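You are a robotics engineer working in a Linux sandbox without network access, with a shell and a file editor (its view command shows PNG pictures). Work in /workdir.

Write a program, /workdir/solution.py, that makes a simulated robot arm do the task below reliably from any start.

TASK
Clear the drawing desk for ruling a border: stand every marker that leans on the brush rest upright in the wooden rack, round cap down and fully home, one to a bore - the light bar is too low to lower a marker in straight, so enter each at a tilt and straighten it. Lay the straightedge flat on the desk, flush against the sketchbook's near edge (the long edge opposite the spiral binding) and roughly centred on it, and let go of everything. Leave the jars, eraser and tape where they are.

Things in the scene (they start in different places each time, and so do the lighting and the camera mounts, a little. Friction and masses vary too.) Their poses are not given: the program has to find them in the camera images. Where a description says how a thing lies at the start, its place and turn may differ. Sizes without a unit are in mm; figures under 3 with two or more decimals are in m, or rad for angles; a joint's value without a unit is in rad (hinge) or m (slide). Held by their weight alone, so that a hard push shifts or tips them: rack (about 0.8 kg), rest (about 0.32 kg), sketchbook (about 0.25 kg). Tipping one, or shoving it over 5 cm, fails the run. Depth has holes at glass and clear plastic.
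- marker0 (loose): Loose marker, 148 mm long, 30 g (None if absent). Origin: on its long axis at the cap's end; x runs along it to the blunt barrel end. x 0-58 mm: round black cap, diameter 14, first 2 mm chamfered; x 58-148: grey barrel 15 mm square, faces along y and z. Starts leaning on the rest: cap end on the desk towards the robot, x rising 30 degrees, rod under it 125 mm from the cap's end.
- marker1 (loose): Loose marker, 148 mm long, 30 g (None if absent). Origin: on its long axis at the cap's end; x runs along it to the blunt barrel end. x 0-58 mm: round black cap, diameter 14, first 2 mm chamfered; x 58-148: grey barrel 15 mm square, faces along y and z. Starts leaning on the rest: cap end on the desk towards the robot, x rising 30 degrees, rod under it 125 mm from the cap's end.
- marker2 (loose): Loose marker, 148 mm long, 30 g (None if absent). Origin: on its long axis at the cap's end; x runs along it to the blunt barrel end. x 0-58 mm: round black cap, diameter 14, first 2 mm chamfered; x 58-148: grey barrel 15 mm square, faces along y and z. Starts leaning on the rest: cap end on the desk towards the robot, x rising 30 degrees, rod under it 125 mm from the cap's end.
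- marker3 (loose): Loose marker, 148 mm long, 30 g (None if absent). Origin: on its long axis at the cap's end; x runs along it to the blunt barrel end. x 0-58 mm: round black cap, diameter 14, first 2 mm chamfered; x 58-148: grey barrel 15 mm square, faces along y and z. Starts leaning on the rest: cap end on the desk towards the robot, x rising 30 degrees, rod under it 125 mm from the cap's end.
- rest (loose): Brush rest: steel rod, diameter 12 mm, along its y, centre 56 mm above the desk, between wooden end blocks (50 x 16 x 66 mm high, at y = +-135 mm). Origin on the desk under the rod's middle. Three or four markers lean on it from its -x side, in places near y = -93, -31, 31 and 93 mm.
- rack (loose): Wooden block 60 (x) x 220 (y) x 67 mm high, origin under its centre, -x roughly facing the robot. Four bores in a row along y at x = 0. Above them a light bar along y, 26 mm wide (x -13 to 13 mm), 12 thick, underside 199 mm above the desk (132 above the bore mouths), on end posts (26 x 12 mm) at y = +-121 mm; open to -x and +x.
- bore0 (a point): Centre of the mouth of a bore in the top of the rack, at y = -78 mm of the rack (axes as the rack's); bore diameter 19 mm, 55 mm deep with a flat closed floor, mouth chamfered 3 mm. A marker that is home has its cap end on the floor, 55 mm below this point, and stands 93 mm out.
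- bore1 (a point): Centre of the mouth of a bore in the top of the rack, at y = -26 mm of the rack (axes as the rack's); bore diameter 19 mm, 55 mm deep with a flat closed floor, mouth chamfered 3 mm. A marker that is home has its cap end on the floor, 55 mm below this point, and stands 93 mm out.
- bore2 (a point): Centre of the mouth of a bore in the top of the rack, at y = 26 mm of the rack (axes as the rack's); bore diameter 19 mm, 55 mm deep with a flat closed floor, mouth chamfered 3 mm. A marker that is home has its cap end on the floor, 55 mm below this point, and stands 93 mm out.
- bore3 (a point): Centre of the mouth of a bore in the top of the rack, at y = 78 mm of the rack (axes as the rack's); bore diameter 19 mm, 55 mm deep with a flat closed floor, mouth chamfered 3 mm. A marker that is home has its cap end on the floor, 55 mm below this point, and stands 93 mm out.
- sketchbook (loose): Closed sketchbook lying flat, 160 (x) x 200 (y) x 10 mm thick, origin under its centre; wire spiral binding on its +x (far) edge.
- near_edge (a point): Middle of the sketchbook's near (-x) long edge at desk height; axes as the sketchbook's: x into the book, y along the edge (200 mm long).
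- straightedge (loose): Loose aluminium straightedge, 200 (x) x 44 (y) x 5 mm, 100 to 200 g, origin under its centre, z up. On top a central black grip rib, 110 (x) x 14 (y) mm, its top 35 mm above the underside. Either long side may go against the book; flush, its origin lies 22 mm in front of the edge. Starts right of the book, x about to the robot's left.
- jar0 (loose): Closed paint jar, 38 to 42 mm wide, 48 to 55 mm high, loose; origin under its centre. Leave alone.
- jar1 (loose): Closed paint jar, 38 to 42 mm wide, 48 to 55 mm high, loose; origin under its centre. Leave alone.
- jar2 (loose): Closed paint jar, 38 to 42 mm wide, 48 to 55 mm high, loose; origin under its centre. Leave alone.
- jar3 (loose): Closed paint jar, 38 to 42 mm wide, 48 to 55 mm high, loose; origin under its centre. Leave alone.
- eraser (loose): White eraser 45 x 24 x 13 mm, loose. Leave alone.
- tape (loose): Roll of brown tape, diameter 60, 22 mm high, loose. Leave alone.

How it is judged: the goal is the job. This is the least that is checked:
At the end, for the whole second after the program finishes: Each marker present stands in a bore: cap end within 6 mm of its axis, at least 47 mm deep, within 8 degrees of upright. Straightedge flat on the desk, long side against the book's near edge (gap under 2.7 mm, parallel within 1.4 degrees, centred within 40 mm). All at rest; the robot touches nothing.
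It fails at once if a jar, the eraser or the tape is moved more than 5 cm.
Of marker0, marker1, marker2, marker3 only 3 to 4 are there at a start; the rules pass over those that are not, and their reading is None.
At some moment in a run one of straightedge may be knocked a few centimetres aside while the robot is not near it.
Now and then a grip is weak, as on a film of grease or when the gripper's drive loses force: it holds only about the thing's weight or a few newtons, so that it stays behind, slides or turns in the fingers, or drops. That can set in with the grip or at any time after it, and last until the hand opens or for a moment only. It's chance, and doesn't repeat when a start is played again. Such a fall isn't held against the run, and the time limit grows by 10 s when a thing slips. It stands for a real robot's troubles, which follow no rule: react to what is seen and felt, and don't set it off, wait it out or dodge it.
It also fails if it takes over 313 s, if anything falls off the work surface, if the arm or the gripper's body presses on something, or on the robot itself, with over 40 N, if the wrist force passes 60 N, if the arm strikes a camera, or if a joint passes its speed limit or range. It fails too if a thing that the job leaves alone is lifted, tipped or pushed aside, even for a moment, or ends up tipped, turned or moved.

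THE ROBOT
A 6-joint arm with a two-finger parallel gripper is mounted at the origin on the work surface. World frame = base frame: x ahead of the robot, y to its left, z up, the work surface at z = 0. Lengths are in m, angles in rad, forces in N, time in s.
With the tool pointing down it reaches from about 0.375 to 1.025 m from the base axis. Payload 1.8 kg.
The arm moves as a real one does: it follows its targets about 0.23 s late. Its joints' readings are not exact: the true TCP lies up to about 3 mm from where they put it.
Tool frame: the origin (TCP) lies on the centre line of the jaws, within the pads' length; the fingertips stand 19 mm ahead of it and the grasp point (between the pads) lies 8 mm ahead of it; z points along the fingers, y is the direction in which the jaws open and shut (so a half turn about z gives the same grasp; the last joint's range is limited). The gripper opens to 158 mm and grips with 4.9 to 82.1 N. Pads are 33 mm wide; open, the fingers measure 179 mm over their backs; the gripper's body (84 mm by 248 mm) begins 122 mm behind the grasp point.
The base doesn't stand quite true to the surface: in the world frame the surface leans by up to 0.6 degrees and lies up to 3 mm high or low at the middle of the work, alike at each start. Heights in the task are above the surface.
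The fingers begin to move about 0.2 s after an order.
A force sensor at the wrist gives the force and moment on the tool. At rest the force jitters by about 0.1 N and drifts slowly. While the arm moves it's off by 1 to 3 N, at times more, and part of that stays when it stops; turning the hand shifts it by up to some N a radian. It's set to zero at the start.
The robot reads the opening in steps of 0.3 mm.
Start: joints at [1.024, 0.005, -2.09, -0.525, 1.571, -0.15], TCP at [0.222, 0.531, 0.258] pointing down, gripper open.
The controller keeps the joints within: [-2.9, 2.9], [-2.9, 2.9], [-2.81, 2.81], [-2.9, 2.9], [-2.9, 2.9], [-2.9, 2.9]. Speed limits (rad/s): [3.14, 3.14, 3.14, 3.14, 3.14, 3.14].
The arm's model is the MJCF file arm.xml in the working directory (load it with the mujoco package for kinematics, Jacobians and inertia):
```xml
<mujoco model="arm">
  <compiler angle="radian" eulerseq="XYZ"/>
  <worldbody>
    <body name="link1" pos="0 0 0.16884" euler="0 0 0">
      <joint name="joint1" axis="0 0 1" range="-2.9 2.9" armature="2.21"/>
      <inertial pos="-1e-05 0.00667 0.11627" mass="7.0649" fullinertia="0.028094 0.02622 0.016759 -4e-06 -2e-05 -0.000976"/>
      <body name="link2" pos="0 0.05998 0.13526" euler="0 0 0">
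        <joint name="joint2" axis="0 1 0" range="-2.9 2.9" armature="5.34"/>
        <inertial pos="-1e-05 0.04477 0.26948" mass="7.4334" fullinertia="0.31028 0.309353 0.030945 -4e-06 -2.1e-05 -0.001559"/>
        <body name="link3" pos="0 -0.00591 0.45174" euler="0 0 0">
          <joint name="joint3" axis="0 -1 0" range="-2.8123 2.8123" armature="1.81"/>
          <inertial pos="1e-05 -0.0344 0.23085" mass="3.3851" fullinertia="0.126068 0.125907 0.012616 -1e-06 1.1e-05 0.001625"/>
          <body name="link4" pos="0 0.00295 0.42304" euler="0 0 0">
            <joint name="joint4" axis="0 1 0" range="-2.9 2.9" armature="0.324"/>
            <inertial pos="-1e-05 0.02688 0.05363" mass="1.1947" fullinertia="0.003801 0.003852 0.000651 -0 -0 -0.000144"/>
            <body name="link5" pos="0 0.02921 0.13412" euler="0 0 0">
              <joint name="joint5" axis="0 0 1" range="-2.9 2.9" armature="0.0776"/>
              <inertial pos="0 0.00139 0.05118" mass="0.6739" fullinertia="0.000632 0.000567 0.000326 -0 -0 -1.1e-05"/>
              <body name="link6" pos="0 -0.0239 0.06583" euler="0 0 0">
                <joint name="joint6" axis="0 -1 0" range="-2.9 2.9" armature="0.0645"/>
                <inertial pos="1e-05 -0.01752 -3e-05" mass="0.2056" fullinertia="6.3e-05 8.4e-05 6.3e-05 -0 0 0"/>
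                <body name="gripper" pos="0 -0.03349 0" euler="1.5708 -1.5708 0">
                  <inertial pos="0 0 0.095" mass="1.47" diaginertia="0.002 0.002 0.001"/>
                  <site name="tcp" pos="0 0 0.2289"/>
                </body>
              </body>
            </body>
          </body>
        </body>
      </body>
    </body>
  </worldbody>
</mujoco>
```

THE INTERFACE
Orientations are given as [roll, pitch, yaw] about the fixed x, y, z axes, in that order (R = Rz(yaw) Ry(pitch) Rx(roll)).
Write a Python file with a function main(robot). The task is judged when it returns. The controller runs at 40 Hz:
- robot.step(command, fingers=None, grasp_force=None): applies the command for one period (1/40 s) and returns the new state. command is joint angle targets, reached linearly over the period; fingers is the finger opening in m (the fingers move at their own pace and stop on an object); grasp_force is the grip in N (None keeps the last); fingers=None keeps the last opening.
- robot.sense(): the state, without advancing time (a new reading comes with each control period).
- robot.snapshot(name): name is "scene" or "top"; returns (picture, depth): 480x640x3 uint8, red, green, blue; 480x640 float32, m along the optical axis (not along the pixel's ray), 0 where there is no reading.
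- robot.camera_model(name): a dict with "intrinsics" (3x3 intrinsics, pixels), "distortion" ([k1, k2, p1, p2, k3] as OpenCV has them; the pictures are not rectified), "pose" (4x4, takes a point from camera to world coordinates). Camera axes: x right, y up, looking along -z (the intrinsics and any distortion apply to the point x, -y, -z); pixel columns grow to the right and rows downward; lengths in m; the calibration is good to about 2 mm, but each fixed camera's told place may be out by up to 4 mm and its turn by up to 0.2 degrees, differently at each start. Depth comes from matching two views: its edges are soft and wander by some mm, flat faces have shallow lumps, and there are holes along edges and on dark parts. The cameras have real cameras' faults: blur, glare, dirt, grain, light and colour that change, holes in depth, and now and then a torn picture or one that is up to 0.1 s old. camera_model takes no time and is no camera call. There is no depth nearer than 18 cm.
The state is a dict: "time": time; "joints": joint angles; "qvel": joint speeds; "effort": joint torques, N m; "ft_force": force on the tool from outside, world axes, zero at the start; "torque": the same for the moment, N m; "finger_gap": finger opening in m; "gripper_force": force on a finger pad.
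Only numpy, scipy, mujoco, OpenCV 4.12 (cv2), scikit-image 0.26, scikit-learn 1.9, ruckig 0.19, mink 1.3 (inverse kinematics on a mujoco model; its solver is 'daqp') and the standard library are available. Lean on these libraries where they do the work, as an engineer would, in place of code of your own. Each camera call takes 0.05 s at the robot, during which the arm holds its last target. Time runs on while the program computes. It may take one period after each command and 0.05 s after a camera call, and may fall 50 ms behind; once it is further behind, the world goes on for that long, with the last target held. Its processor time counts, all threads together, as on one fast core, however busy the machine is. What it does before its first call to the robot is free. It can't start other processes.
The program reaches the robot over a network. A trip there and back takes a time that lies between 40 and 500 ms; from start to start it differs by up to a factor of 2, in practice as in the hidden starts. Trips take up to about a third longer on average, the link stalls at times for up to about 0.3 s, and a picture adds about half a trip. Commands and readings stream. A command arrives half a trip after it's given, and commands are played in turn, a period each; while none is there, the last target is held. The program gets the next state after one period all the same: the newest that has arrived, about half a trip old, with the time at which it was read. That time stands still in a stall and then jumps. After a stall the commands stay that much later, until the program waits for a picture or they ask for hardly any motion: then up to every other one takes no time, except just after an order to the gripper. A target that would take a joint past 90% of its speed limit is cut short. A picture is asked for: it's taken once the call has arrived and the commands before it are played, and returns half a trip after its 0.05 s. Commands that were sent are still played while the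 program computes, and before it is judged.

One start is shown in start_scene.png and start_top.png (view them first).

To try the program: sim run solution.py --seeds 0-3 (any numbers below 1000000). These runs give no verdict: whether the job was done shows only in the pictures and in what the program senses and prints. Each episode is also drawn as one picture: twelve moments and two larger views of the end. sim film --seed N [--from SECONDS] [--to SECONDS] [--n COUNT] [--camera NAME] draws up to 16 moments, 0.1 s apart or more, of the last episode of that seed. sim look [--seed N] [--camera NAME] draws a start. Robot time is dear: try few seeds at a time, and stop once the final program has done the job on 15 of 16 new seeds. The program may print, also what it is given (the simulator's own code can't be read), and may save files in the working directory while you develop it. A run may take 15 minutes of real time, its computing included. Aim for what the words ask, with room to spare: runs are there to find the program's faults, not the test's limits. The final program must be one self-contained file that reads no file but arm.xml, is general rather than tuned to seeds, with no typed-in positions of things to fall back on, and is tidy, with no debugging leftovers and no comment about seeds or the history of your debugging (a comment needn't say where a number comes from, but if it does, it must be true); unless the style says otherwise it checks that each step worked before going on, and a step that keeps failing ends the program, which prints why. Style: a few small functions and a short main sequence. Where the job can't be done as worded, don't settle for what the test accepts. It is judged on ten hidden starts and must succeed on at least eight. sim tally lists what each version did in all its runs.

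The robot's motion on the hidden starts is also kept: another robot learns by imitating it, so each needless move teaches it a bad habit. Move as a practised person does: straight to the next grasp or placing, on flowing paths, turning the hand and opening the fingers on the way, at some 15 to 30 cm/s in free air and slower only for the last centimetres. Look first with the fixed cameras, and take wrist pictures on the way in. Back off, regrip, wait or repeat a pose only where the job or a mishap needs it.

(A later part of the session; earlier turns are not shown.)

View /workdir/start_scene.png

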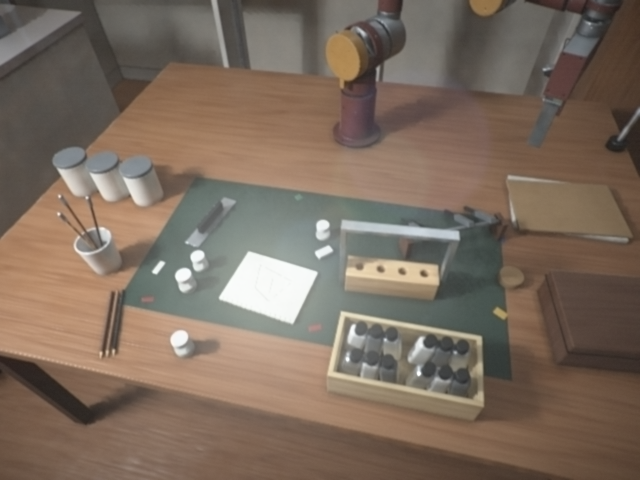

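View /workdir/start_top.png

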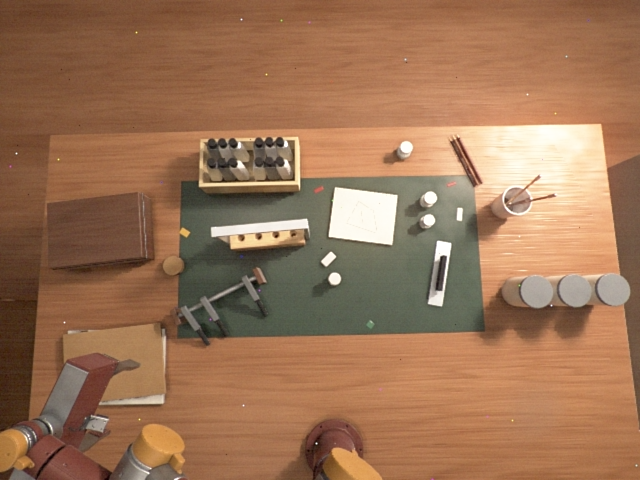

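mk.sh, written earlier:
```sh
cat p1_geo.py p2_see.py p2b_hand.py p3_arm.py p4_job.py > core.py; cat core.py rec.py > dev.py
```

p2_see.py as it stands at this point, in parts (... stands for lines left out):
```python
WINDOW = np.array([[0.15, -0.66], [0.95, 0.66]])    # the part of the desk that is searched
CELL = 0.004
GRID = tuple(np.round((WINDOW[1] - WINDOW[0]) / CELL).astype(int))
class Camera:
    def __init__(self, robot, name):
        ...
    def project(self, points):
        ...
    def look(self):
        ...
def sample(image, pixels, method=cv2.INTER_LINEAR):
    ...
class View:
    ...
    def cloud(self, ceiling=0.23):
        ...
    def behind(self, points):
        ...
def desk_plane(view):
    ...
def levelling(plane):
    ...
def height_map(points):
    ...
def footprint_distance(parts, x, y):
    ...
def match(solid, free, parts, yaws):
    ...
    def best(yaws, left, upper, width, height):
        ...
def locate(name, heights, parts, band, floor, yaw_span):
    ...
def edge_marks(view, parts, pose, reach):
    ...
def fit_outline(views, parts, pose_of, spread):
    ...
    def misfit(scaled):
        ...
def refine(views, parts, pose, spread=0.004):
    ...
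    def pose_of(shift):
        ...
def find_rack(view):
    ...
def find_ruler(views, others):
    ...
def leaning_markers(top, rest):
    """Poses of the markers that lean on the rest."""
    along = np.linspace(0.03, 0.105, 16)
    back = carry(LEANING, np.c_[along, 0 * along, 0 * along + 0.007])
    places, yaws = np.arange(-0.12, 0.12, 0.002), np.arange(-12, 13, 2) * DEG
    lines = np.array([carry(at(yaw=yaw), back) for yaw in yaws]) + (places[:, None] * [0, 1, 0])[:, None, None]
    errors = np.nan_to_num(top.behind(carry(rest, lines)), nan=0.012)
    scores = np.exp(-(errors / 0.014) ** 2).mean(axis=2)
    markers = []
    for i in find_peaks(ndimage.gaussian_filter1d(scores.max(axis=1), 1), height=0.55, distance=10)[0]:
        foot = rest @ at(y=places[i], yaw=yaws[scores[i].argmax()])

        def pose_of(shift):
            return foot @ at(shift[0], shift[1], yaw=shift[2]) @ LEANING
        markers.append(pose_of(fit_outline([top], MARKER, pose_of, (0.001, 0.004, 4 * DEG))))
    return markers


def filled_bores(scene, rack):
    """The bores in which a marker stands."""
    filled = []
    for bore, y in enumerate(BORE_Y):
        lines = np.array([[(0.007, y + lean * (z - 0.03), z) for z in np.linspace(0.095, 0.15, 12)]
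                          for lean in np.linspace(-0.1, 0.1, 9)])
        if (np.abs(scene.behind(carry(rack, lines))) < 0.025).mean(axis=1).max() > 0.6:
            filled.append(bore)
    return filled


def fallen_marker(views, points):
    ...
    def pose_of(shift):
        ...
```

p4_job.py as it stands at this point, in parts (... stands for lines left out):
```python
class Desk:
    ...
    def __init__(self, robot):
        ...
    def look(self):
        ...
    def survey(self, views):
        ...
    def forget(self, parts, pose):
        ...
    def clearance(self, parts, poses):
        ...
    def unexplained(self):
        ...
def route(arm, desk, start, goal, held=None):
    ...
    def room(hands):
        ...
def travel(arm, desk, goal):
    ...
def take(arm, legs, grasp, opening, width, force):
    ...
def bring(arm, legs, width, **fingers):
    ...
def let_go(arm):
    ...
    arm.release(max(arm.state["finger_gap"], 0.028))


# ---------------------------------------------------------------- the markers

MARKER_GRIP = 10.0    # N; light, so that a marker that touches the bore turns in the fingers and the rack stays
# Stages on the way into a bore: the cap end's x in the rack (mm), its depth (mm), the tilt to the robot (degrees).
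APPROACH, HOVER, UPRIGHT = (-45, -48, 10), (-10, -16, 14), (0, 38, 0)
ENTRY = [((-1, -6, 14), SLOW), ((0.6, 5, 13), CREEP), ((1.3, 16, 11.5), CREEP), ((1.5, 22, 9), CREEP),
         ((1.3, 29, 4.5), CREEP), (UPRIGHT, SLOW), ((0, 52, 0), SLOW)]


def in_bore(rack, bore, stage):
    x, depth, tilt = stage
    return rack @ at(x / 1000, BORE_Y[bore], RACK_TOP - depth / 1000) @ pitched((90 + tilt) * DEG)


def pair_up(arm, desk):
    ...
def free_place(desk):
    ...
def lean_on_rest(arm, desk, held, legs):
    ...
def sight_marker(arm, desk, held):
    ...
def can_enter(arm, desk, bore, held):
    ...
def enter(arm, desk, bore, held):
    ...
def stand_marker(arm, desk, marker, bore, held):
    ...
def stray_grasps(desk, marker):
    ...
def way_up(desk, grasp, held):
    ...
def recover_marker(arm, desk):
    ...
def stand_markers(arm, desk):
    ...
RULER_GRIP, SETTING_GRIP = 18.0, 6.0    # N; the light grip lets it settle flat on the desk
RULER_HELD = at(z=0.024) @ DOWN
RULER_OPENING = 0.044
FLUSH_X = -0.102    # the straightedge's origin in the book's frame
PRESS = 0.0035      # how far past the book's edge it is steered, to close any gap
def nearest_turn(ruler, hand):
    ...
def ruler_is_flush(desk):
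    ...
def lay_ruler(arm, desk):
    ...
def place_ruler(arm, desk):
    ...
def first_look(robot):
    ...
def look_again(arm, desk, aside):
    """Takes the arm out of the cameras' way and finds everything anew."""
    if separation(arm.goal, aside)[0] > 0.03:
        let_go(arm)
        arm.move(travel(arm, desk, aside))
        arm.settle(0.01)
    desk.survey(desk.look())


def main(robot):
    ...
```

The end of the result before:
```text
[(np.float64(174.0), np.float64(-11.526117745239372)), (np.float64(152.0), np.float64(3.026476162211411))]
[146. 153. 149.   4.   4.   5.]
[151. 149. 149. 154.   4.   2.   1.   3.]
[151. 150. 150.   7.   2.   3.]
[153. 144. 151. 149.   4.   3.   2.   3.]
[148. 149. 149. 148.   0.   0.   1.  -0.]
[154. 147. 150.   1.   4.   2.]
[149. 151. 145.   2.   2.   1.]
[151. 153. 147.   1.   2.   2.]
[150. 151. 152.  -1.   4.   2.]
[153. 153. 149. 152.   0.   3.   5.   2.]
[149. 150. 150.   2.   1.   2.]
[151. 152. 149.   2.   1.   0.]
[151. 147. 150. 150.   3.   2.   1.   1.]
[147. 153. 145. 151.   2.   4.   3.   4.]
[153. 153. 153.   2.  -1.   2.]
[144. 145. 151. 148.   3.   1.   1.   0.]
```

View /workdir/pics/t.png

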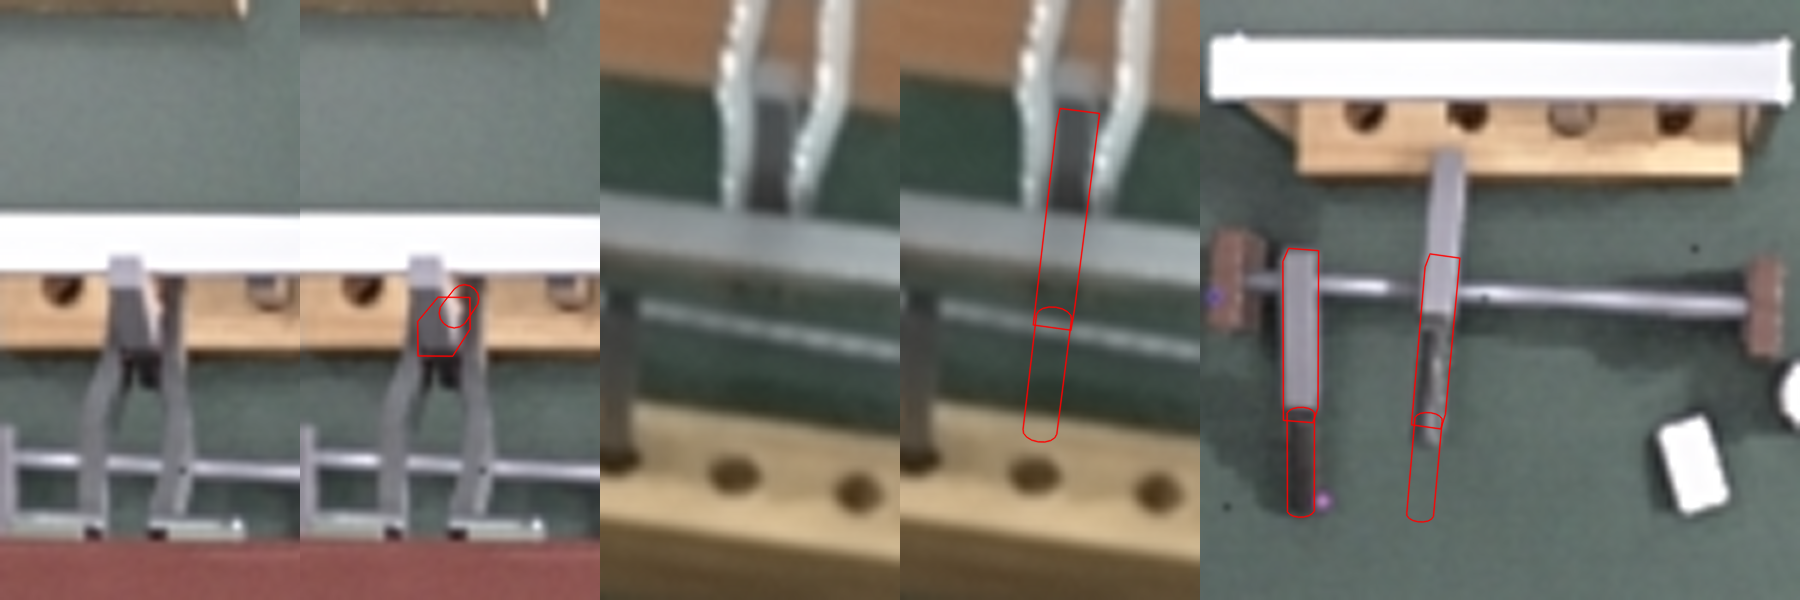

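```bash
cd /workdir; python - <<'E'
s=open('p2_see.py').read()
s=s.replace('''def filled_bores(''','''def lies_as_expected(top, marker):
    """Whether the depth picture shows the barrel at this height and ending at this place."""
    along = np.arange(0.06, 0.18, 0.002)
    gaps = top.behind(carry(marker, [[(x, y, 0.0075) for x in along] for y in (-0.002, 0, 0.002)]))
    end = 0.12 + 0.002 * (gaps[:, 30:] < 0.02).mean(axis=0).sum()
    return abs(end - 0.15) < 0.01 and (np.abs(gaps[:, :30] - 0.002) < 0.008).mean() > 0.5


def filled_bores(''').replace("    markers = []\n    for i in find","    markers = []\n    NOTE(peaks=np.sort(find_peaks(ndimage.gaussian_filter1d(scores.max(axis=1), 1), height=0, distance=10)[1]['peak_heights'])[-5:])\n    for i in find")
open('p2_see.py','w').write(s)
s=open('p4_job.py').read()
s=s.replace("    desk.survey(desk.look())\n","    desk.survey(desk.look())\n    desk.leaning = [marker for marker in desk.leaning if lies_as_expected(desk.views[0], marker)]\n")
a=s.index("APPROACH, HOVER, UPRIGHT =");b=s.index("def in_bore")
s=s[:a]+'''APPROACH, HOVER, UPRIGHT = (-45, -48, 10), (-10, -16, 14), (-1, 38, 0)
ENTRY = [((-2.5, -6, 14), SLOW), ((-1.3, 5, 13), CREEP), ((-0.4, 16, 11.5), CREEP), ((0, 22, 9), CREEP),
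         ((-0.2, 29, 4.5), CREEP), (UPRIGHT, SLOW), ((-1, 52, 0), SLOW)]


'''+s[b:]
open('p4_job.py','w').write(s)
E
cat >> mk.sh <<'E'
grep -v 'NOTE(' core.py | cat -s > /tmp/s.py; python - <<'P'
import re
s=open('/tmp/s.py').read()
s=re.sub(r'\n+(def |class |@dataclass|# -----)',r'\n\n\n\1',s)
s=re.sub(r'(# -----.*|@dataclass)\n\n\n',lambda m:m.group(1)+('\n' if m.group(1)[0]=='@' else '\n\n'),s)
open('solution.py','w').write(s.rstrip()+'\n')
P
E
sh mk.sh; cat > a19.py <<'E'
exec(open('ld2.py').read())
def NOTE(**k):
    if 'peaks' in k:print((k['peaks']*100).round(),end=' ')
for f in sorted(glob.glob('data/g_*')):
    d=Desk(Fake(pickle.load(open(f,'rb'))));print([bool(lies_as_expected(d.views[0],m)) for m in d.leaning])
E
python a19.py; cat solution.py
```

```text
[ 1.  4. 92. 92. 94.] [True, True, True]
[93. 94. 94. 94.] [True, True, True, True]
[ 4.  5. 92. 94. 97.] [True, True, True]
[ 7. 93. 95. 96. 98.] [True, True, True, True]
[15. 95. 95. 96. 96.] [True, True, True, True]
[ 3.  6. 95. 96. 98.] [True, True, True]
[22. 94. 97. 98.] [True, True, True]
[38. 96. 97. 97.] [True, True, True]
[ 2.  6. 96. 97. 98.] [True, True, True]
[96. 96. 97. 97.] [True, True, True, True]
[ 3. 12. 96. 97. 97.] [True, True, True]
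[ 3.  4. 94. 95. 96.] [True, True, True]
[91. 95. 97. 98.] [True, True, True, True]
[ 4. 91. 95. 95. 96.] [True, True, True, True]
[ 3.  3. 97. 98. 98.] [True, True, True]
[96. 96. 97. 97.] [True, True, True, True]
"""Stand the markers in the rack and lay the straightedge against the sketchbook.

Poses are 4x4 matrices in the desk frame (the world frame levelled so that the desk is z = 0),
lengths are in m. A "hand" pose is the tool frame moved to the grasp point.
"""
from bisect import bisect
from collections import Counter
from dataclasses import dataclass
from itertools import product

import cv2
import mink
import mujoco
import numpy as np
from scipy import ndimage
from scipy.optimize import least_squares, linear_sum_assignment
from scipy.signal import find_peaks
from scipy.spatial.transform import Rotation, Slerp
from scipy.stats import theilslopes

cv2.setNumThreads(1)
DEG = np.pi / 180
inv = np.linalg.inv


class Mishap(Exception):
    """A step did not work; the scene has to be looked at again."""


# ---------------------------------------------------------------- geometry

def at(x=0.0, y=0.0, z=0.0, yaw=0.0):
    c, s = np.cos(yaw), np.sin(yaw)
    return np.array([[c, -s, 0, x], [s, c, 0, y], [0, 0, 1, z], [0, 0, 0, 1.0]])


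def pitched(angle):
    """A turn about y that raises the x axis by angle."""
    c, s = np.cos(angle), np.sin(angle)
    return np.array([[c, 0, -s, 0], [0, 1, 0, 0], [s, 0, c, 0], [0, 0, 0, 1.0]])


def carry(pose, points):
    return np.asarray(points) @ pose[:3, :3].T + pose[:3, 3]


def yaw_of(pose):
    return np.arctan2(-pose[0, 1], pose[1, 1])


def box(x, y, z):
    return np.array(list(product(x, y, z))) / 1000


def cylinder(axis, ends, radius, centre=(0, 0, 0)):
    turn = np.arange(16) * np.pi / 8
    rings = [(end, radius * np.cos(a), radius * np.sin(a)) for end in ends for a in turn]
    return (np.roll(rings, axis, axis=1) + centre) / 1000


def distance_to(parts, pose, points):
    """Distance of each point from the nearest part's bounding box; negative inside."""
    local = carry(inv(pose), points)
    beyond = np.array([np.maximum(part.min(axis=0) - local, local - part.max(axis=0)) for part in parts])
    return (np.linalg.norm(np.maximum(beyond, 0), axis=2) + np.minimum(beyond.max(axis=2), 0)).min(axis=0)

# Shapes: lists of convex parts, written in mm.
RACK = [box((-30, 30), (-110, 110), (0, 67)), box((-13, 13), (-127, 127), (199, 211))]
REST = [cylinder(1, (-127, 127), 6, (0, 0, 56)),
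        box((-25, 25), (-143, -127), (0, 66)), box((-25, 25), (127, 143), (0, 66))]
MARKER = [cylinder(0, (0.5, 58), 7), box((58, 148), (-7.5, 7.5), (-7.5, 7.5))]
BOOK = [box((-80, 80), (-100, 100), (0, 10))]
RULER = [box((-100, 100), (-22, 22), (0, 5)), box((-55, 55), (-7, 7), (5, 35))]
GRIPPER_BODY = [box((-58, 28), (-124, 124), (-237, -122)), box((-35, 35), (-35, 35), (-340, -237))]
FINGERS = [box((-17, 17), (-32, 32), (-122, 11))]
BORE_Y = (-0.078, -0.026, 0.026, 0.078)
RACK_TOP = 0.067
MARKER_WIDTH, RIB_WIDTH = 0.015, 0.014
GRASP_ALONG = 0.082    # where a marker is held, from the cap's end
# A marker's pose on the rest, in a frame on the desk under the rod.
LEANING = at(z=0.056) @ pitched(30 * DEG) @ at(x=-0.125, z=0.0135)


# ---------------------------------------------------------------- cameras

WINDOW = np.array([[0.15, -0.66], [0.95, 0.66]])    # the part of the desk that is searched
CELL = 0.004
GRID = tuple(np.round((WINDOW[1] - WINDOW[0]) / CELL).astype(int))


class Camera:
    def __init__(self, robot, name):
        model = robot.camera_model(name)
        self.robot, self.name = robot, name
        self.matrix, self.distortion = np.array(model["intrinsics"]), np.array(model["distortion"])
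        self.pose = np.array(model["pose"]) @ np.diag([1.0, -1, -1, 1])
        nodes = np.mgrid[:120, :160][::-1].transpose(1, 2, 0) * 4.0 + 1.5
        flat = cv2.undistortPoints(nodes.reshape(-1, 1, 2), self.matrix, self.distortion)
        flat = cv2.resize(flat.reshape(120, 160, 2).astype(np.float32), (640, 480))
        self.rays = np.dstack([flat, np.ones((480, 640), np.float32)])

    def project(self, points):
        """Pixels and depths of points."""
        local = (points - self.pose[:3, 3]) @ self.pose[:3, :3]
        x, y = local[..., 0] / local[..., 2], local[..., 1] / local[..., 2]
        k1, k2, p1, p2, k3 = self.distortion
        r2 = x * x + y * y
        gain = 1 + r2 * (k1 + r2 * (k2 + r2 * k3))
        bent = np.stack([x * gain + 2 * p1 * x * y + p2 * (r2 + 2 * x * x),
                         y * gain + 2 * p2 * x * y + p1 * (r2 + 2 * y * y)], -1)
        return bent * np.diag(self.matrix)[:2] + self.matrix[:2, 2], local[..., 2]

    def look(self):
        picture, depth = self.robot.snapshot(self.name)
        return View(self, picture.astype(np.float32), depth)


def sample(image, pixels, method=cv2.INTER_LINEAR):
    grid = pixels.reshape(-1, pixels.shape[-2], 2).astype(np.float32)
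    return cv2.remap(image, grid, None, method).reshape(pixels.shape[:-1] + image.shape[2:])


@dataclass
class View:
    camera: Camera
    picture: np.ndarray
    depth: np.ndarray

    def cloud(self, ceiling=0.23):
        """The measured points above the searched part of the desk, less those smeared off a nearer edge."""
        nearest = cv2.erode(np.where(self.depth > 0, self.depth, 9), np.ones((5, 5)))
        depth = np.where(self.depth < nearest + 0.07, self.depth, 0)
        points = cv2.transform(self.camera.rays * depth[..., None], self.camera.pose[:3])
        inside = cv2.inRange(points, (*WINDOW[0] + 1e-4, -0.03), (*WINDOW[1] - 1e-4, ceiling))
        return points.reshape(-1, 3)[np.flatnonzero(inside)]

    def behind(self, points):
        """How far behind each point the seen surface lies; NaN where there is no reading."""
        pixels, depth = self.camera.project(points)
        seen = sample(self.depth, pixels, cv2.INTER_NEAREST)
        return np.where(seen > 0, seen - depth, np.nan)


def desk_plane(view):
    """The desk's slopes along x and y and its height at the middle of the searched window."""
    middle = WINDOW.mean(axis=0)
    points = view.cloud(0.03)[::7].astype(float)
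    terms = np.c_[points[:, :2] - middle, np.ones(len(points))]
    plane = np.array([0, 0, np.median(points[:, 2])])
    for band in (0.01, 0.006, 0.005):
        near = np.abs(terms @ plane - points[:, 2]) < band
        plane = np.linalg.lstsq(terms[near], points[near, 2], rcond=None)[0]
    return plane


def levelling(plane):
    """The small motion that takes a plane (slope x, slope y, height) to z = 0."""
    middle, turn = WINDOW.mean(axis=0), np.eye(4)
    turn[:3, :3] = Rotation.from_rotvec([-plane[1], plane[0], 0]).as_matrix()
    return at(*middle) @ turn @ at(*-middle, -plane[2])


# ---------------------------------------------------------------- finding things

def height_map(points):
    """The highest point in each cell of the desk; NaN where there is none."""
    heights = np.full(GRID[0] * GRID[1], -1, points.dtype)
    row, column = ((points[:, :2] - WINDOW[0]) / CELL).astype(int).T
    np.maximum.at(heights, row * GRID[1] + column, points[:, 2])
    return np.where(heights > -1, heights, np.nan).reshape(GRID)


def footprint_distance(parts, x, y):
    """Signed distance from the parts' plan view."""
    return np.min([np.maximum(np.abs(x - part[:, 0].mean()) - np.ptp(part[:, 0]) / 2,
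                              np.abs(y - part[:, 1].mean()) - np.ptp(part[:, 1]) / 2) for part in parts], axis=0)


def match(solid, free, parts, yaws):
    """The pose whose footprint lies best on solid cells amid free ones, and its score (0 to 1)."""
    half = int((max(np.linalg.norm(part[:, :2], axis=1).max() for part in parts) + 0.022) / CELL)
    x, y = np.mgrid[-half:half + 1, -half:half + 1].astype(np.float32) * CELL
    maps = [np.pad(m.astype(np.float32), half) for m in (solid, free)]

    def best(yaws, left, upper, width, height):
        found = []
        crops = [m[upper:upper + height + 2 * half, left:left + width + 2 * half] for m in maps]
        for yaw in yaws:
            c, s = np.cos(yaw), np.sin(yaw)
            distance = footprint_distance(parts, c * x + s * y, c * y - s * x)
            kernels = (np.clip(0.5 - distance / CELL, 0, 1), np.clip(2 - np.abs(distance - 0.012) / CELL, 0, 1))
            inside, around = (cv2.matchTemplate(m, (k / k.sum()).astype(np.float32), cv2.TM_CCORR)
                              for m, k in zip(crops, kernels))
            _, score, _, (column, row) = cv2.minMaxLoc(inside * around ** 2)
            found.append((score, yaw, upper + row, left + column))
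        return max(found)

    if not solid.any():
        return np.eye(4), 0.0
    _, yaw, row, column = best(yaws, *cv2.boundingRect(solid.astype(np.uint8)))
    score, yaw, row, column = best(yaw + np.arange(-4, 5) * DEG, max(column - 3, 0), max(row - 3, 0), 7, 7)
    return at(*WINDOW[0] + (np.array([row, column]) + 0.5) * CELL, yaw=yaw), score


def locate(name, heights, parts, band, floor, yaw_span):
    """Rough pose of a thing whose top lies in a band of heights, with nothing above floor around it."""
    taken = (heights > floor) | (cv2.dilate(np.nan_to_num(heights), np.ones((5, 5))) > band[1] + 0.005)
    solid = ndimage.binary_closing((heights > band[0]) & (heights < band[1]))
    pose, score = match(solid, ~taken, parts, np.arange(-yaw_span, yaw_span + 1, 6) * DEG)
    if score < 0.3:
        raise Mishap(f"the {name} is not to be seen")
    return pose


def edge_marks(view, parts, pose, reach):
    """Finds the colour edge next to each stretch of the parts' outlines.

    Returns the stretches' middles (in the thing's frame), their normals in the picture,
    the edges' places along those normals (pixels) and weights.
    """
    stretches, lengths = [], []
    for part in parts:
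        pixels = view.camera.project(carry(pose, part))[0]
        hull = cv2.convexHull(pixels.astype(np.float32), returnPoints=False)[:, 0]
        for a, b in zip(hull, np.roll(hull, -1)):
            length = np.linalg.norm(pixels[b] - pixels[a])
            if length > 0.7:
                count, corner = int(np.ceil(length / 9)), min(1.2 / length, 0.3)
                shares = np.linspace(corner, 1 - corner, 5 * count)
                lengths += [length / count] * count
                stretches.extend((part[a] + shares[:, None] * (part[b] - part[a])).reshape(count, 5, 3))
    stretches = np.array(stretches)
    pixels = view.camera.project(carry(pose, stretches))[0]
    normals = (pixels[:, -1] - pixels[:, 0]) @ [[0, -1], [1, 0]]
    normals /= np.linalg.norm(normals, axis=1, keepdims=True)
    offsets = np.arange(-reach - 1, reach + 1.01, 0.25)
    profiles = sample(view.picture, pixels[:, :, None] + offsets[:, None] * normals[:, None, None]).mean(axis=1)
    slopes = np.linalg.norm(ndimage.gaussian_filter1d(profiles, 2, axis=1, order=1), axis=2)[:, 3:-3] * 4
    offsets = offsets[3:-3]
    is_peak = (slopes[:, 1:-1] >= slopes[:, :-2]) & (slopes[:, 1:-1] > slopes[:, 2:])
    merit = is_peak * slopes[:, 1:-1] * np.exp(-(offsets[1:-1] / reach) ** 2)
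    rows, peak = np.arange(len(slopes)), merit.argmax(axis=1) + 1
    before, top, after = (slopes[rows, peak + i] for i in (-1, 0, 1))
    offset = offsets[peak] + 0.125 * np.clip((before - after) / (before - 2 * top + after - 1e-6), -1, 1)
    hidden = (view.behind(carry(pose, stretches)) < -0.03).any(axis=1)
    # An edge on the desk is easily mistaken for that of a shadow or of the lit face above it.
    trust = np.where(carry(pose, stretches[:, 2])[:, 2] < 0.001, 0.3, 1)
    weights = trust * np.clip((top - 4) / 16, 0, 1) * is_peak.any(axis=1) * ~hidden * np.sqrt(np.array(lengths) / 9)
    return stretches[:, 2], normals, (pixels[:, 2] * normals).sum(axis=1) + offset, weights


def fit_outline(views, parts, pose_of, spread):
    """The parameters, zero give or take spread, with which pose_of puts the parts on the pictures' edges."""
    spread = np.array(spread)
    scaled = np.zeros(len(spread))

    def misfit(scaled):
        pose = pose_of(scaled * spread)
        return np.concatenate([scaled / 2] + [
            weights * ((view.camera.project(carry(pose, middles))[0] * normals).sum(axis=1) - places)
            for view, (middles, normals, places, weights) in zip(views, marks)])

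    for reach in (2.5, 1.5):
        marks = [edge_marks(view, parts, pose_of(scaled * spread), reach) for view in views]
        scaled = least_squares(misfit, scaled, loss="cauchy", f_scale=reach / 3, xtol=0.01, ftol=1e-3).x
    return scaled * spread


def refine(views, parts, pose, spread=0.004):
    """Improves the pose of a thing that stands on the desk."""
    def pose_of(shift):
        return pose @ at(shift[0], shift[1], yaw=shift[2])
    return pose_of(fit_outline(views, parts, pose_of, (spread, spread, 8 * spread)))


def find_rack(view):
    return refine([view], RACK, locate("rack", height_map(view.cloud()), RACK[1:], (0.19, 0.225), 0.15, 24))


def find_ruler(views, others):
    """The straightedge's pose, by its rib; others are points of things known not to be it."""
    points = np.vstack([view.cloud(0.06) for view in views])
    elsewhere = ndimage.binary_dilation(height_map(others) > 0.018, iterations=5)
    heights = np.where(elsewhere, np.nan, height_map(points))
    ruler = locate("straightedge", heights, RULER[1:], (0.026, 0.06), 0.026, 90)
    rib = points[distance_to([box((-45, 45), (-6, 6), (24, 52))], ruler, points) < 0]
    propped = np.percentile(rib[:, 2], 75) - 0.035
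    return refine(views, RULER, at(z=propped if propped > 0.004 else 0) @ ruler)


def leaning_markers(top, rest):
    """Poses of the markers that lean on the rest."""
    along = np.linspace(0.03, 0.105, 16)
    back = carry(LEANING, np.c_[along, 0 * along, 0 * along + 0.007])
    places, yaws = np.arange(-0.12, 0.12, 0.002), np.arange(-12, 13, 2) * DEG
    lines = np.array([carry(at(yaw=yaw), back) for yaw in yaws]) + (places[:, None] * [0, 1, 0])[:, None, None]
    errors = np.nan_to_num(top.behind(carry(rest, lines)), nan=0.012)
    scores = np.exp(-(errors / 0.014) ** 2).mean(axis=2)
    markers = []
    for i in find_peaks(ndimage.gaussian_filter1d(scores.max(axis=1), 1), height=0.55, distance=10)[0]:
        foot = rest @ at(y=places[i], yaw=yaws[scores[i].argmax()])

        def pose_of(shift):
            return foot @ at(shift[0], shift[1], yaw=shift[2]) @ LEANING
        markers.append(pose_of(fit_outline([top], MARKER, pose_of, (0.001, 0.004, 4 * DEG))))
    return markers

< truncated lines 324-690 >
...e(legs, opening, stop=arm.feel(12)):
        arm.move([(at(z=0.03) @ arm.hand, BRISK)])
        raise Mishap("the hand met something on its way to a grasp")
    arm.settle(0.0015)
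    arm.grip(width, force)


def bring(arm, legs, width, **fingers):
    """Carries the held thing along the legs."""
    if not arm.move(legs, stop=lambda: not arm.holds(width), **fingers):
        raise Mishap("what the hand carried slipped out of the fingers")


def let_go(arm):
    """Opens the fingers a little after a mishap."""
    arm.release(max(arm.state["finger_gap"], 0.028))


# ---------------------------------------------------------------- the markers

MARKER_GRIP = 10.0    # N; light, so that a marker that touches the bore turns in the fingers and the rack stays
# Stages on the way into a bore: the cap end's x in the rack (mm), its depth (mm), the tilt to the robot (degrees).
APPROACH, HOVER, UPRIGHT = (-45, -48, 10), (-10, -16, 14), (-1, 38, 0)
ENTRY = [((-2.5, -6, 14), SLOW), ((-1.3, 5, 13), CREEP), ((-0.4, 16, 11.5), CREEP), ((0, 22, 9), CREEP),
         ((-0.2, 29, 4.5), CREEP), (UPRIGHT, SLOW), ((-1, 52, 0), SLOW)]


def in_bore(rack, bore, stage):
    x, depth, tilt = stage
    return rack @ at(x / 1000, BORE_Y[bore], RACK_TOP - depth / 1000) @ pitched((90 + tilt) * DEG)


def pair_up(arm, desk):
    """A bore for each marker on the rest, and the hand's pose on that marker.

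    Leaning the hand towards the rack at the grasp keeps joint 4 in range at the bore,
    but brings the gripper's body nearer to the light bar.
    """
    bores = [bore for bore in range(4) if bore not in desk.filled]
    leans = np.arange(12, 31, 2)
    holds = [at(x=GRASP_ALONG) @ pitched(-(30 + lean) * DEG) @ DOWN for lean in leans]
    costs = np.full((len(desk.leaning), len(bores), len(leans)), 1e6)
    rooms = np.array([[desk.clearance(GRIPPER_BODY, [marker @ held, at(z=0.03) @ marker @ held]) for held in holds]
                      for marker in desk.leaning]).reshape(-1, len(leans))
    for column, bore in enumerate(bores):
        least = bisect(holds, False, key=lambda held: arm.reaches([in_bore(desk.rack, bore, HOVER) @ held]))
        for row, marker in enumerate(desk.leaning):
            sideways = (inv(desk.rack) @ marker)[1, 3] - BORE_Y[bore]
            cost = (np.maximum(0.025 - rooms[row], 0) * 200) ** 2 + np.abs(leans - 18) / 20 + 5 * sideways ** 2
            costs[row, column, least:] = np.where(rooms[row] > 0.003, cost, 1e6)[least:]
    pairs = list(zip(*linear_sum_assignment(costs.min(axis=2))))
    if any(costs[pair].min() == 1e6 for pair in pairs):
        raise Mishap("no grasp on a marker is clear of the light bar and reaches a bore")
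    return [(desk.leaning[row], bores[column], holds[costs[row, column].argmin()]) for row, column in pairs]


def free_place(desk):
    """A marker's pose on the rest, clear of the others and if possible of the end blocks."""
    taken = [(inv(desk.rest) @ other)[1, 3] for other in desk.leaning]
    y = max((0.031, -0.031, 0.088, -0.088), key=lambda y: min([0.045] + [abs(y - other) for other in taken]))
    return desk.rest @ at(y=y) @ LEANING @ at(x=0.004)


def lean_on_rest(arm, desk, held, legs):
    """Follows the legs out into free air, carries the held marker on to the rest and lets go of it there."""
    hands = [at(z=z) @ free_place(desk) @ held for z in (0.002, 0.008, 0.016, 0.028)]
    hand = max(hands, key=lambda hand: min(desk.clearance(GRIPPER_BODY + FINGERS, [hand]), 0.001))
    legs = legs + route(arm, desk, legs[-1][0], at(z=0.085) @ hand, held)
    bring(arm, legs + [(at(z=0.015) @ hand, BRISK)], MARKER_WIDTH)
    arm.move([(hand, CREEP)], stop=arm.feel(3.5))
    arm.release(0.028)


def sight_marker(arm, desk, held):
    """Looks at the marker over a bore. Returns the hand's pose on it, or None if it is not seen."""
    arm.settle()
    desk.views = desk.look()
    desk.rack = refine(desk.views, RACK, desk.rack, 0.002)
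    arm.base = at(*hand_error(desk.views, arm.hand)) @ arm.base
    seen = held_marker(*desk.views, arm.hand @ inv(held))
    return None if seen is None else inv(seen) @ arm.hand


def can_enter(arm, desk, bore, held):
    """Whether a marker that is held like this can be stood in the bore."""
    hover, upright = (in_bore(desk.rack, bore, stage) @ held for stage in (HOVER, UPRIGHT))
    bar_edge = carry(desk.rack, [(-0.013, BORE_Y[bore], z) for z in (0.199, 0.211)])
    return (held[0, 3] > 0.062 and distance_to(GRIPPER_BODY + FINGERS, upright, bar_edge).min() > 0.004
            and arm.reaches([hover], 0.017))


def enter(arm, desk, bore, held):
    """Puts the marker in at a tilt, straightens it and lowers it. If it catches, returns the legs back out."""
    lowest = 1000 * held[0, 3] - 25    # keeps the fingertips above the rack
    stages = [((x, min(depth, lowest), tilt), speed) for (x, depth, tilt), speed in ENTRY]
    legs = [(in_bore(desk.rack, bore, stage) @ held, speed) for stage, speed in stages]
    finished = arm.move(legs, stop=arm.feel(4.0))
    depth = 1000 * (RACK_TOP - (arm.hand @ inv(held))[2, 3])
    if finished or depth > UPRIGHT[1]:
        return None
    print(f"a marker caught at {depth:.0f} mm on its way into a bore")
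    passed = [(pose, SLOW) for (pose, _), (stage, _) in zip(legs, stages) if stage[1] < depth]
    return passed[::-1]


def stand_marker(arm, desk, marker, bore, held):
    """Takes a marker from the rest and stands it in a bore."""
    grasp = marker @ held
    desk.leaning = [other for other in desk.leaning if other is not marker]
    # The room between a closed finger's back and the rest's end block or a neighbour.
    spare = min([0.109 - abs((inv(desk.rest) @ grasp)[1, 3])]
                + [abs((inv(other) @ grasp)[1, 3]) - 0.0255 for other in desk.leaning])
    desk.forget(MARKER, marker)
    take(arm, travel(arm, desk, at(z=0.08) @ grasp), grasp,
         MARKER_WIDTH + np.clip(spare, 0.009, 0.02), MARKER_WIDTH, MARKER_GRIP)

    lifted, approach = at(z=0.085) @ grasp, in_bore(desk.rack, bore, APPROACH) @ held
    legs = [(at(z=0.02) @ grasp, BRISK), (lifted, FAST), *route(arm, desk, lifted, approach, held)]
    for _ in range(5):
        bring(arm, legs + [(in_bore(desk.rack, bore, HOVER) @ held, BRISK)], MARKER_WIDTH)
        seen = sight_marker(arm, desk, held)
        if seen is None:
            break
        slip, held, legs = separation(inv(seen), inv(held))[0], seen, []
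        if not can_enter(arm, desk, bore, held):
            break
        if slip < 0.011 and (legs := enter(arm, desk, bore, held)) is None:
            arm.settle(0.002)
            arm.release(0.031)
            desk.filled.append(bore)
            return
    lean_on_rest(arm, desk, held, legs + [(at(z=0.015) @ approach, BRISK)])
    raise Mishap("a marker could not be put in and went back on the rest")


def stray_grasps(desk, marker):
    """Grasps on a fallen marker, best first: room, the hand's pose, its pose on the marker, the opening.

    A skewed grasp turns the marker as the fingers shut; the grasp point stays so high that they clear the desk.
    """
    options = []
    for along, skew, pitch, flip in product((82, 68, 98, 40, 112), (0, -22, 22, -42, 42),
                                            (0, -18, 18, -35, 35), (0, 180)):
        rise = 0.011 * np.cos(pitch * DEG) + 0.0165 * abs(np.sin(pitch * DEG)) - 0.003
        grip = at(z=rise) @ pitched(pitch * DEG) @ at(yaw=flip * DEG) @ DOWN
        grasp, held = marker @ at(x=along / 1000, yaw=skew * DEG) @ grip, at(x=along / 1000) @ grip
        half = 14 + 0.45 * abs(skew)
        pads = [box((-17, 17), (side * half, side * (half + 10)), (-70, 11)) for side in (-1, 1)]
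        room = min(desk.clearance(GRIPPER_BODY, [grasp, at(z=0.04) @ grasp]) - 0.008, 0.006)
        room = min(room, desk.clearance(pads, [grasp, at(z=0.02) @ grasp]))
        if room > -0.003:
            swept = desk.clearance(MARKER, [grasp @ inv(held)]) if skew else 0.05
            awkward = abs(along - 82) / 30 + abs(skew) / 15 + abs(pitch) / 25 + 4 * (swept < 0.003)
            options.append((room - 0.001 * awkward, grasp, held, half / 500))
    options.sort(key=lambda option: -option[0])
    return options


def way_up(desk, grasp, held):
    """Legs that lift a fallen marker, drawing it out from under the rod or the light bar if need be."""
    marker = grasp @ inv(held)
    options = []
    for draw in (0, -0.03, 0.03, -0.06, 0.06, -0.09, 0.09):
        drawn = at(*draw * marker[:3, 0] + (0, 0, 0.004)) @ grasp
        hands = np.vstack([between(grasp, drawn, [0.5, 1]), between(drawn, at(z=0.1) @ drawn, np.arange(1, 9) / 8)])
        markers = hands @ inv(held)
        room = min(desk.clearance(MARKER, markers[1:]), desk.clearance(GRIPPER_BODY, hands), 0.006)
        if markers[1, 2, 3] > 0:
            options.append((room - 0.02 * abs(draw), [(drawn, GENTLE), (at(z=0.1) @ drawn, BRISK)]))
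    return max(options, key=lambda option: option[0])[1]


def recover_marker(arm, desk):
    """Leans a fallen marker on the rest again. Returns False if it is better to clear the others away first."""
    marker = fallen_marker(desk.views, desk.unexplained())
    obstacles = desk.obstacles
    desk.forget(MARKER, marker)
    on_rack = distance_to(RACK[:1], desk.rack, carry(marker, [(0.074, 0, 0)]))[0] < 0.04
    for room, grasp, held, opening in stray_grasps(desk, marker):
        if room < 0.002 and desk.leaning and not on_rack:
            break
        if arm.reaches([*between(arm.goal, grasp, [0.5, 1]), *between(grasp, free_place(desk) @ held, [0.5, 1])]):
            take(arm, travel(arm, desk, at(z=0.09) @ grasp), grasp, opening, MARKER_WIDTH, 1.5 * MARKER_GRIP)
            lean_on_rest(arm, desk, held, way_up(desk, grasp, held))
            return True
    desk.obstacles = obstacles
    if not desk.leaning:
        raise Mishap("a fallen marker lies where the hand cannot get at it")
    return False


def stand_markers(arm, desk):
    # An inner marker goes first: the outer ones leave the fingers too little room until the hand has been sighted.
    for job in sorted(pair_up(arm, desk), key=lambda job: abs((inv(desk.rest) @ job[0])[1, 3])):
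        stand_marker(arm, desk, *job)


# ---------------------------------------------------------------- the straightedge

RULER_GRIP, SETTING_GRIP = 18.0, 6.0    # N; the light grip lets it settle flat on the desk
RULER_HELD = at(z=0.024) @ DOWN
RULER_OPENING = 0.044
FLUSH_X = -0.102    # the straightedge's origin in the book's frame
PRESS = 0.0035      # how far past the book's edge it is steered, to close any gap


def nearest_turn(ruler, hand):
    """The hand's pose on the straightedge, the way round that takes less turning."""
    return min((ruler @ at(yaw=yaw) @ RULER_HELD for yaw in (0, np.pi)), key=lambda pose: separation(pose, hand)[1])


def ruler_is_flush(desk):
    pose = inv(desk.book) @ desk.ruler
    return (abs(pose[0, 3] - FLUSH_X) < 0.004 and abs(pose[1, 3]) < 0.033 and pose[2, 3] < 0.001
            and abs(pose[0, 0]) < 3 * DEG)


def lay_ruler(arm, desk):
    """Takes the straightedge from under the hand, sets it down before the book and slides it flush."""
    grasp = nearest_turn(desk.ruler, arm.goal)
    places = [desk.book @ at(FLUSH_X, y, yaw=np.pi / 2) for y in (0, -0.01, 0.01, -0.02, 0.02)]
    place = max(places, key=lambda pose: min(desk.clearance([box((-100, 100), (-8, 32), (0, 60))], [pose]), 0.008))
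    flush, inward = nearest_turn(place, grasp), desk.book[:3, 0]
    before = at(*-0.01 * inward) @ flush
    passed = np.any([distance_to([box((-115, 115), (-37, 37), (0, 100))], hand @ inv(RULER_HELD), desk.obstacles) < 0
                     for hand in between(grasp, before, np.linspace(0, 0.9, 12))], axis=0)
    lift = at(z=desk.obstacles[passed, 2].max(initial=0.01) + 0.02)

    take(arm, [(at(z=0.065) @ grasp, BRISK)], grasp, RULER_OPENING, RIB_WIDTH, RULER_GRIP)
    unloaded = arm.state["ft_force"][2]
    pressed = at(*PRESS * inward) @ flush
    bring(arm, [(lift @ grasp, BRISK), (lift @ before, FAST), (at(z=0.0045) @ before, GENTLE),
                (at(z=0.004) @ pressed, CREEP)], RIB_WIDTH)
    arm.settle(0.001, 0.5)
    if arm.state["ft_force"][2] > unloaded + 2.5:    # it has sunk in the fingers and drags on the desk
        bring(arm, [(at(z=0.007) @ pressed, CREEP)], RIB_WIDTH)
    arm.settle(0.0008)
    bring(arm, [(at(z=-0.0025) @ arm.goal, CREEP)], RIB_WIDTH, opening=0.0, force=SETTING_GRIP)
    arm.release(RULER_OPENING)
    desk.ruler = place


def place_ruler(arm, desk):
    """Lays the straightedge; the looks from above it also check the markers and the result."""
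    desk.forget(RULER, desk.ruler)
    desk.ruler = find_ruler(desk.views, desk.obstacles)
    arm.move(travel(arm, desk, at(z=0.11) @ nearest_turn(desk.ruler, DOWN)), RULER_OPENING)
    for _ in range(5):
        arm.settle(0.006)
        desk.views = _, scene = desk.look()
        if len(filled_bores(scene, desk.rack)) < len(desk.first_markers):
            raise Mishap("a marker is not in its bore")
        desk.ruler = find_ruler(desk.views, desk.obstacles)
        desk.book = refine(desk.views, BOOK, desk.book)
        if ruler_is_flush(desk):
            return
        try:
            lay_ruler(arm, desk)
        except Mishap as mishap:
            print(f"straightedge: {mishap}")
            let_go(arm)
        arm.move([(at(z=0.09) @ arm.goal, BRISK)])
    raise Mishap("the straightedge does not stay against the book")


# ---------------------------------------------------------------- the job

def first_look(robot):
    for _ in range(3):
        try:
            return Desk(robot)
        except Mishap as mishap:
            print(mishap)
    return None


def look_again(arm, desk, aside):
    """Takes the arm out of the cameras' way and finds everything anew."""
    if separation(arm.goal, aside)[0] > 0.03:
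        let_go(arm)
        arm.move(travel(arm, desk, aside))
        arm.settle(0.01)
    desk.survey(desk.look())
    desk.leaning = [marker for marker in desk.leaning if lies_as_expected(desk.views[0], marker)]


def main(robot):
    arm = Arm(robot)
    desk = first_look(robot)
    if desk is None:
        print("Giving up: the desk could not be made out.")
        return
    arm.base = desk.base
    aside = arm.goal
    tries = Counter()    # by how many markers were in the rack
    while tries[len(desk.filled)] < 7:
        try:
            if tries:
                look_again(arm, desk, aside)
            fallen = len(desk.filled) + len(desk.leaning) < len(desk.first_markers)
            if not (fallen and recover_marker(arm, desk)):
                stand_markers(arm, desk)
            if not fallen:
                place_ruler(arm, desk)
                print("Done: the markers are in the rack and the straightedge lies against the book.")
                return
        except Mishap as mishap:
            print(mishap)
        tries[len(desk.filled)] += 1
    print("Giving up: the step above keeps failing.")
```

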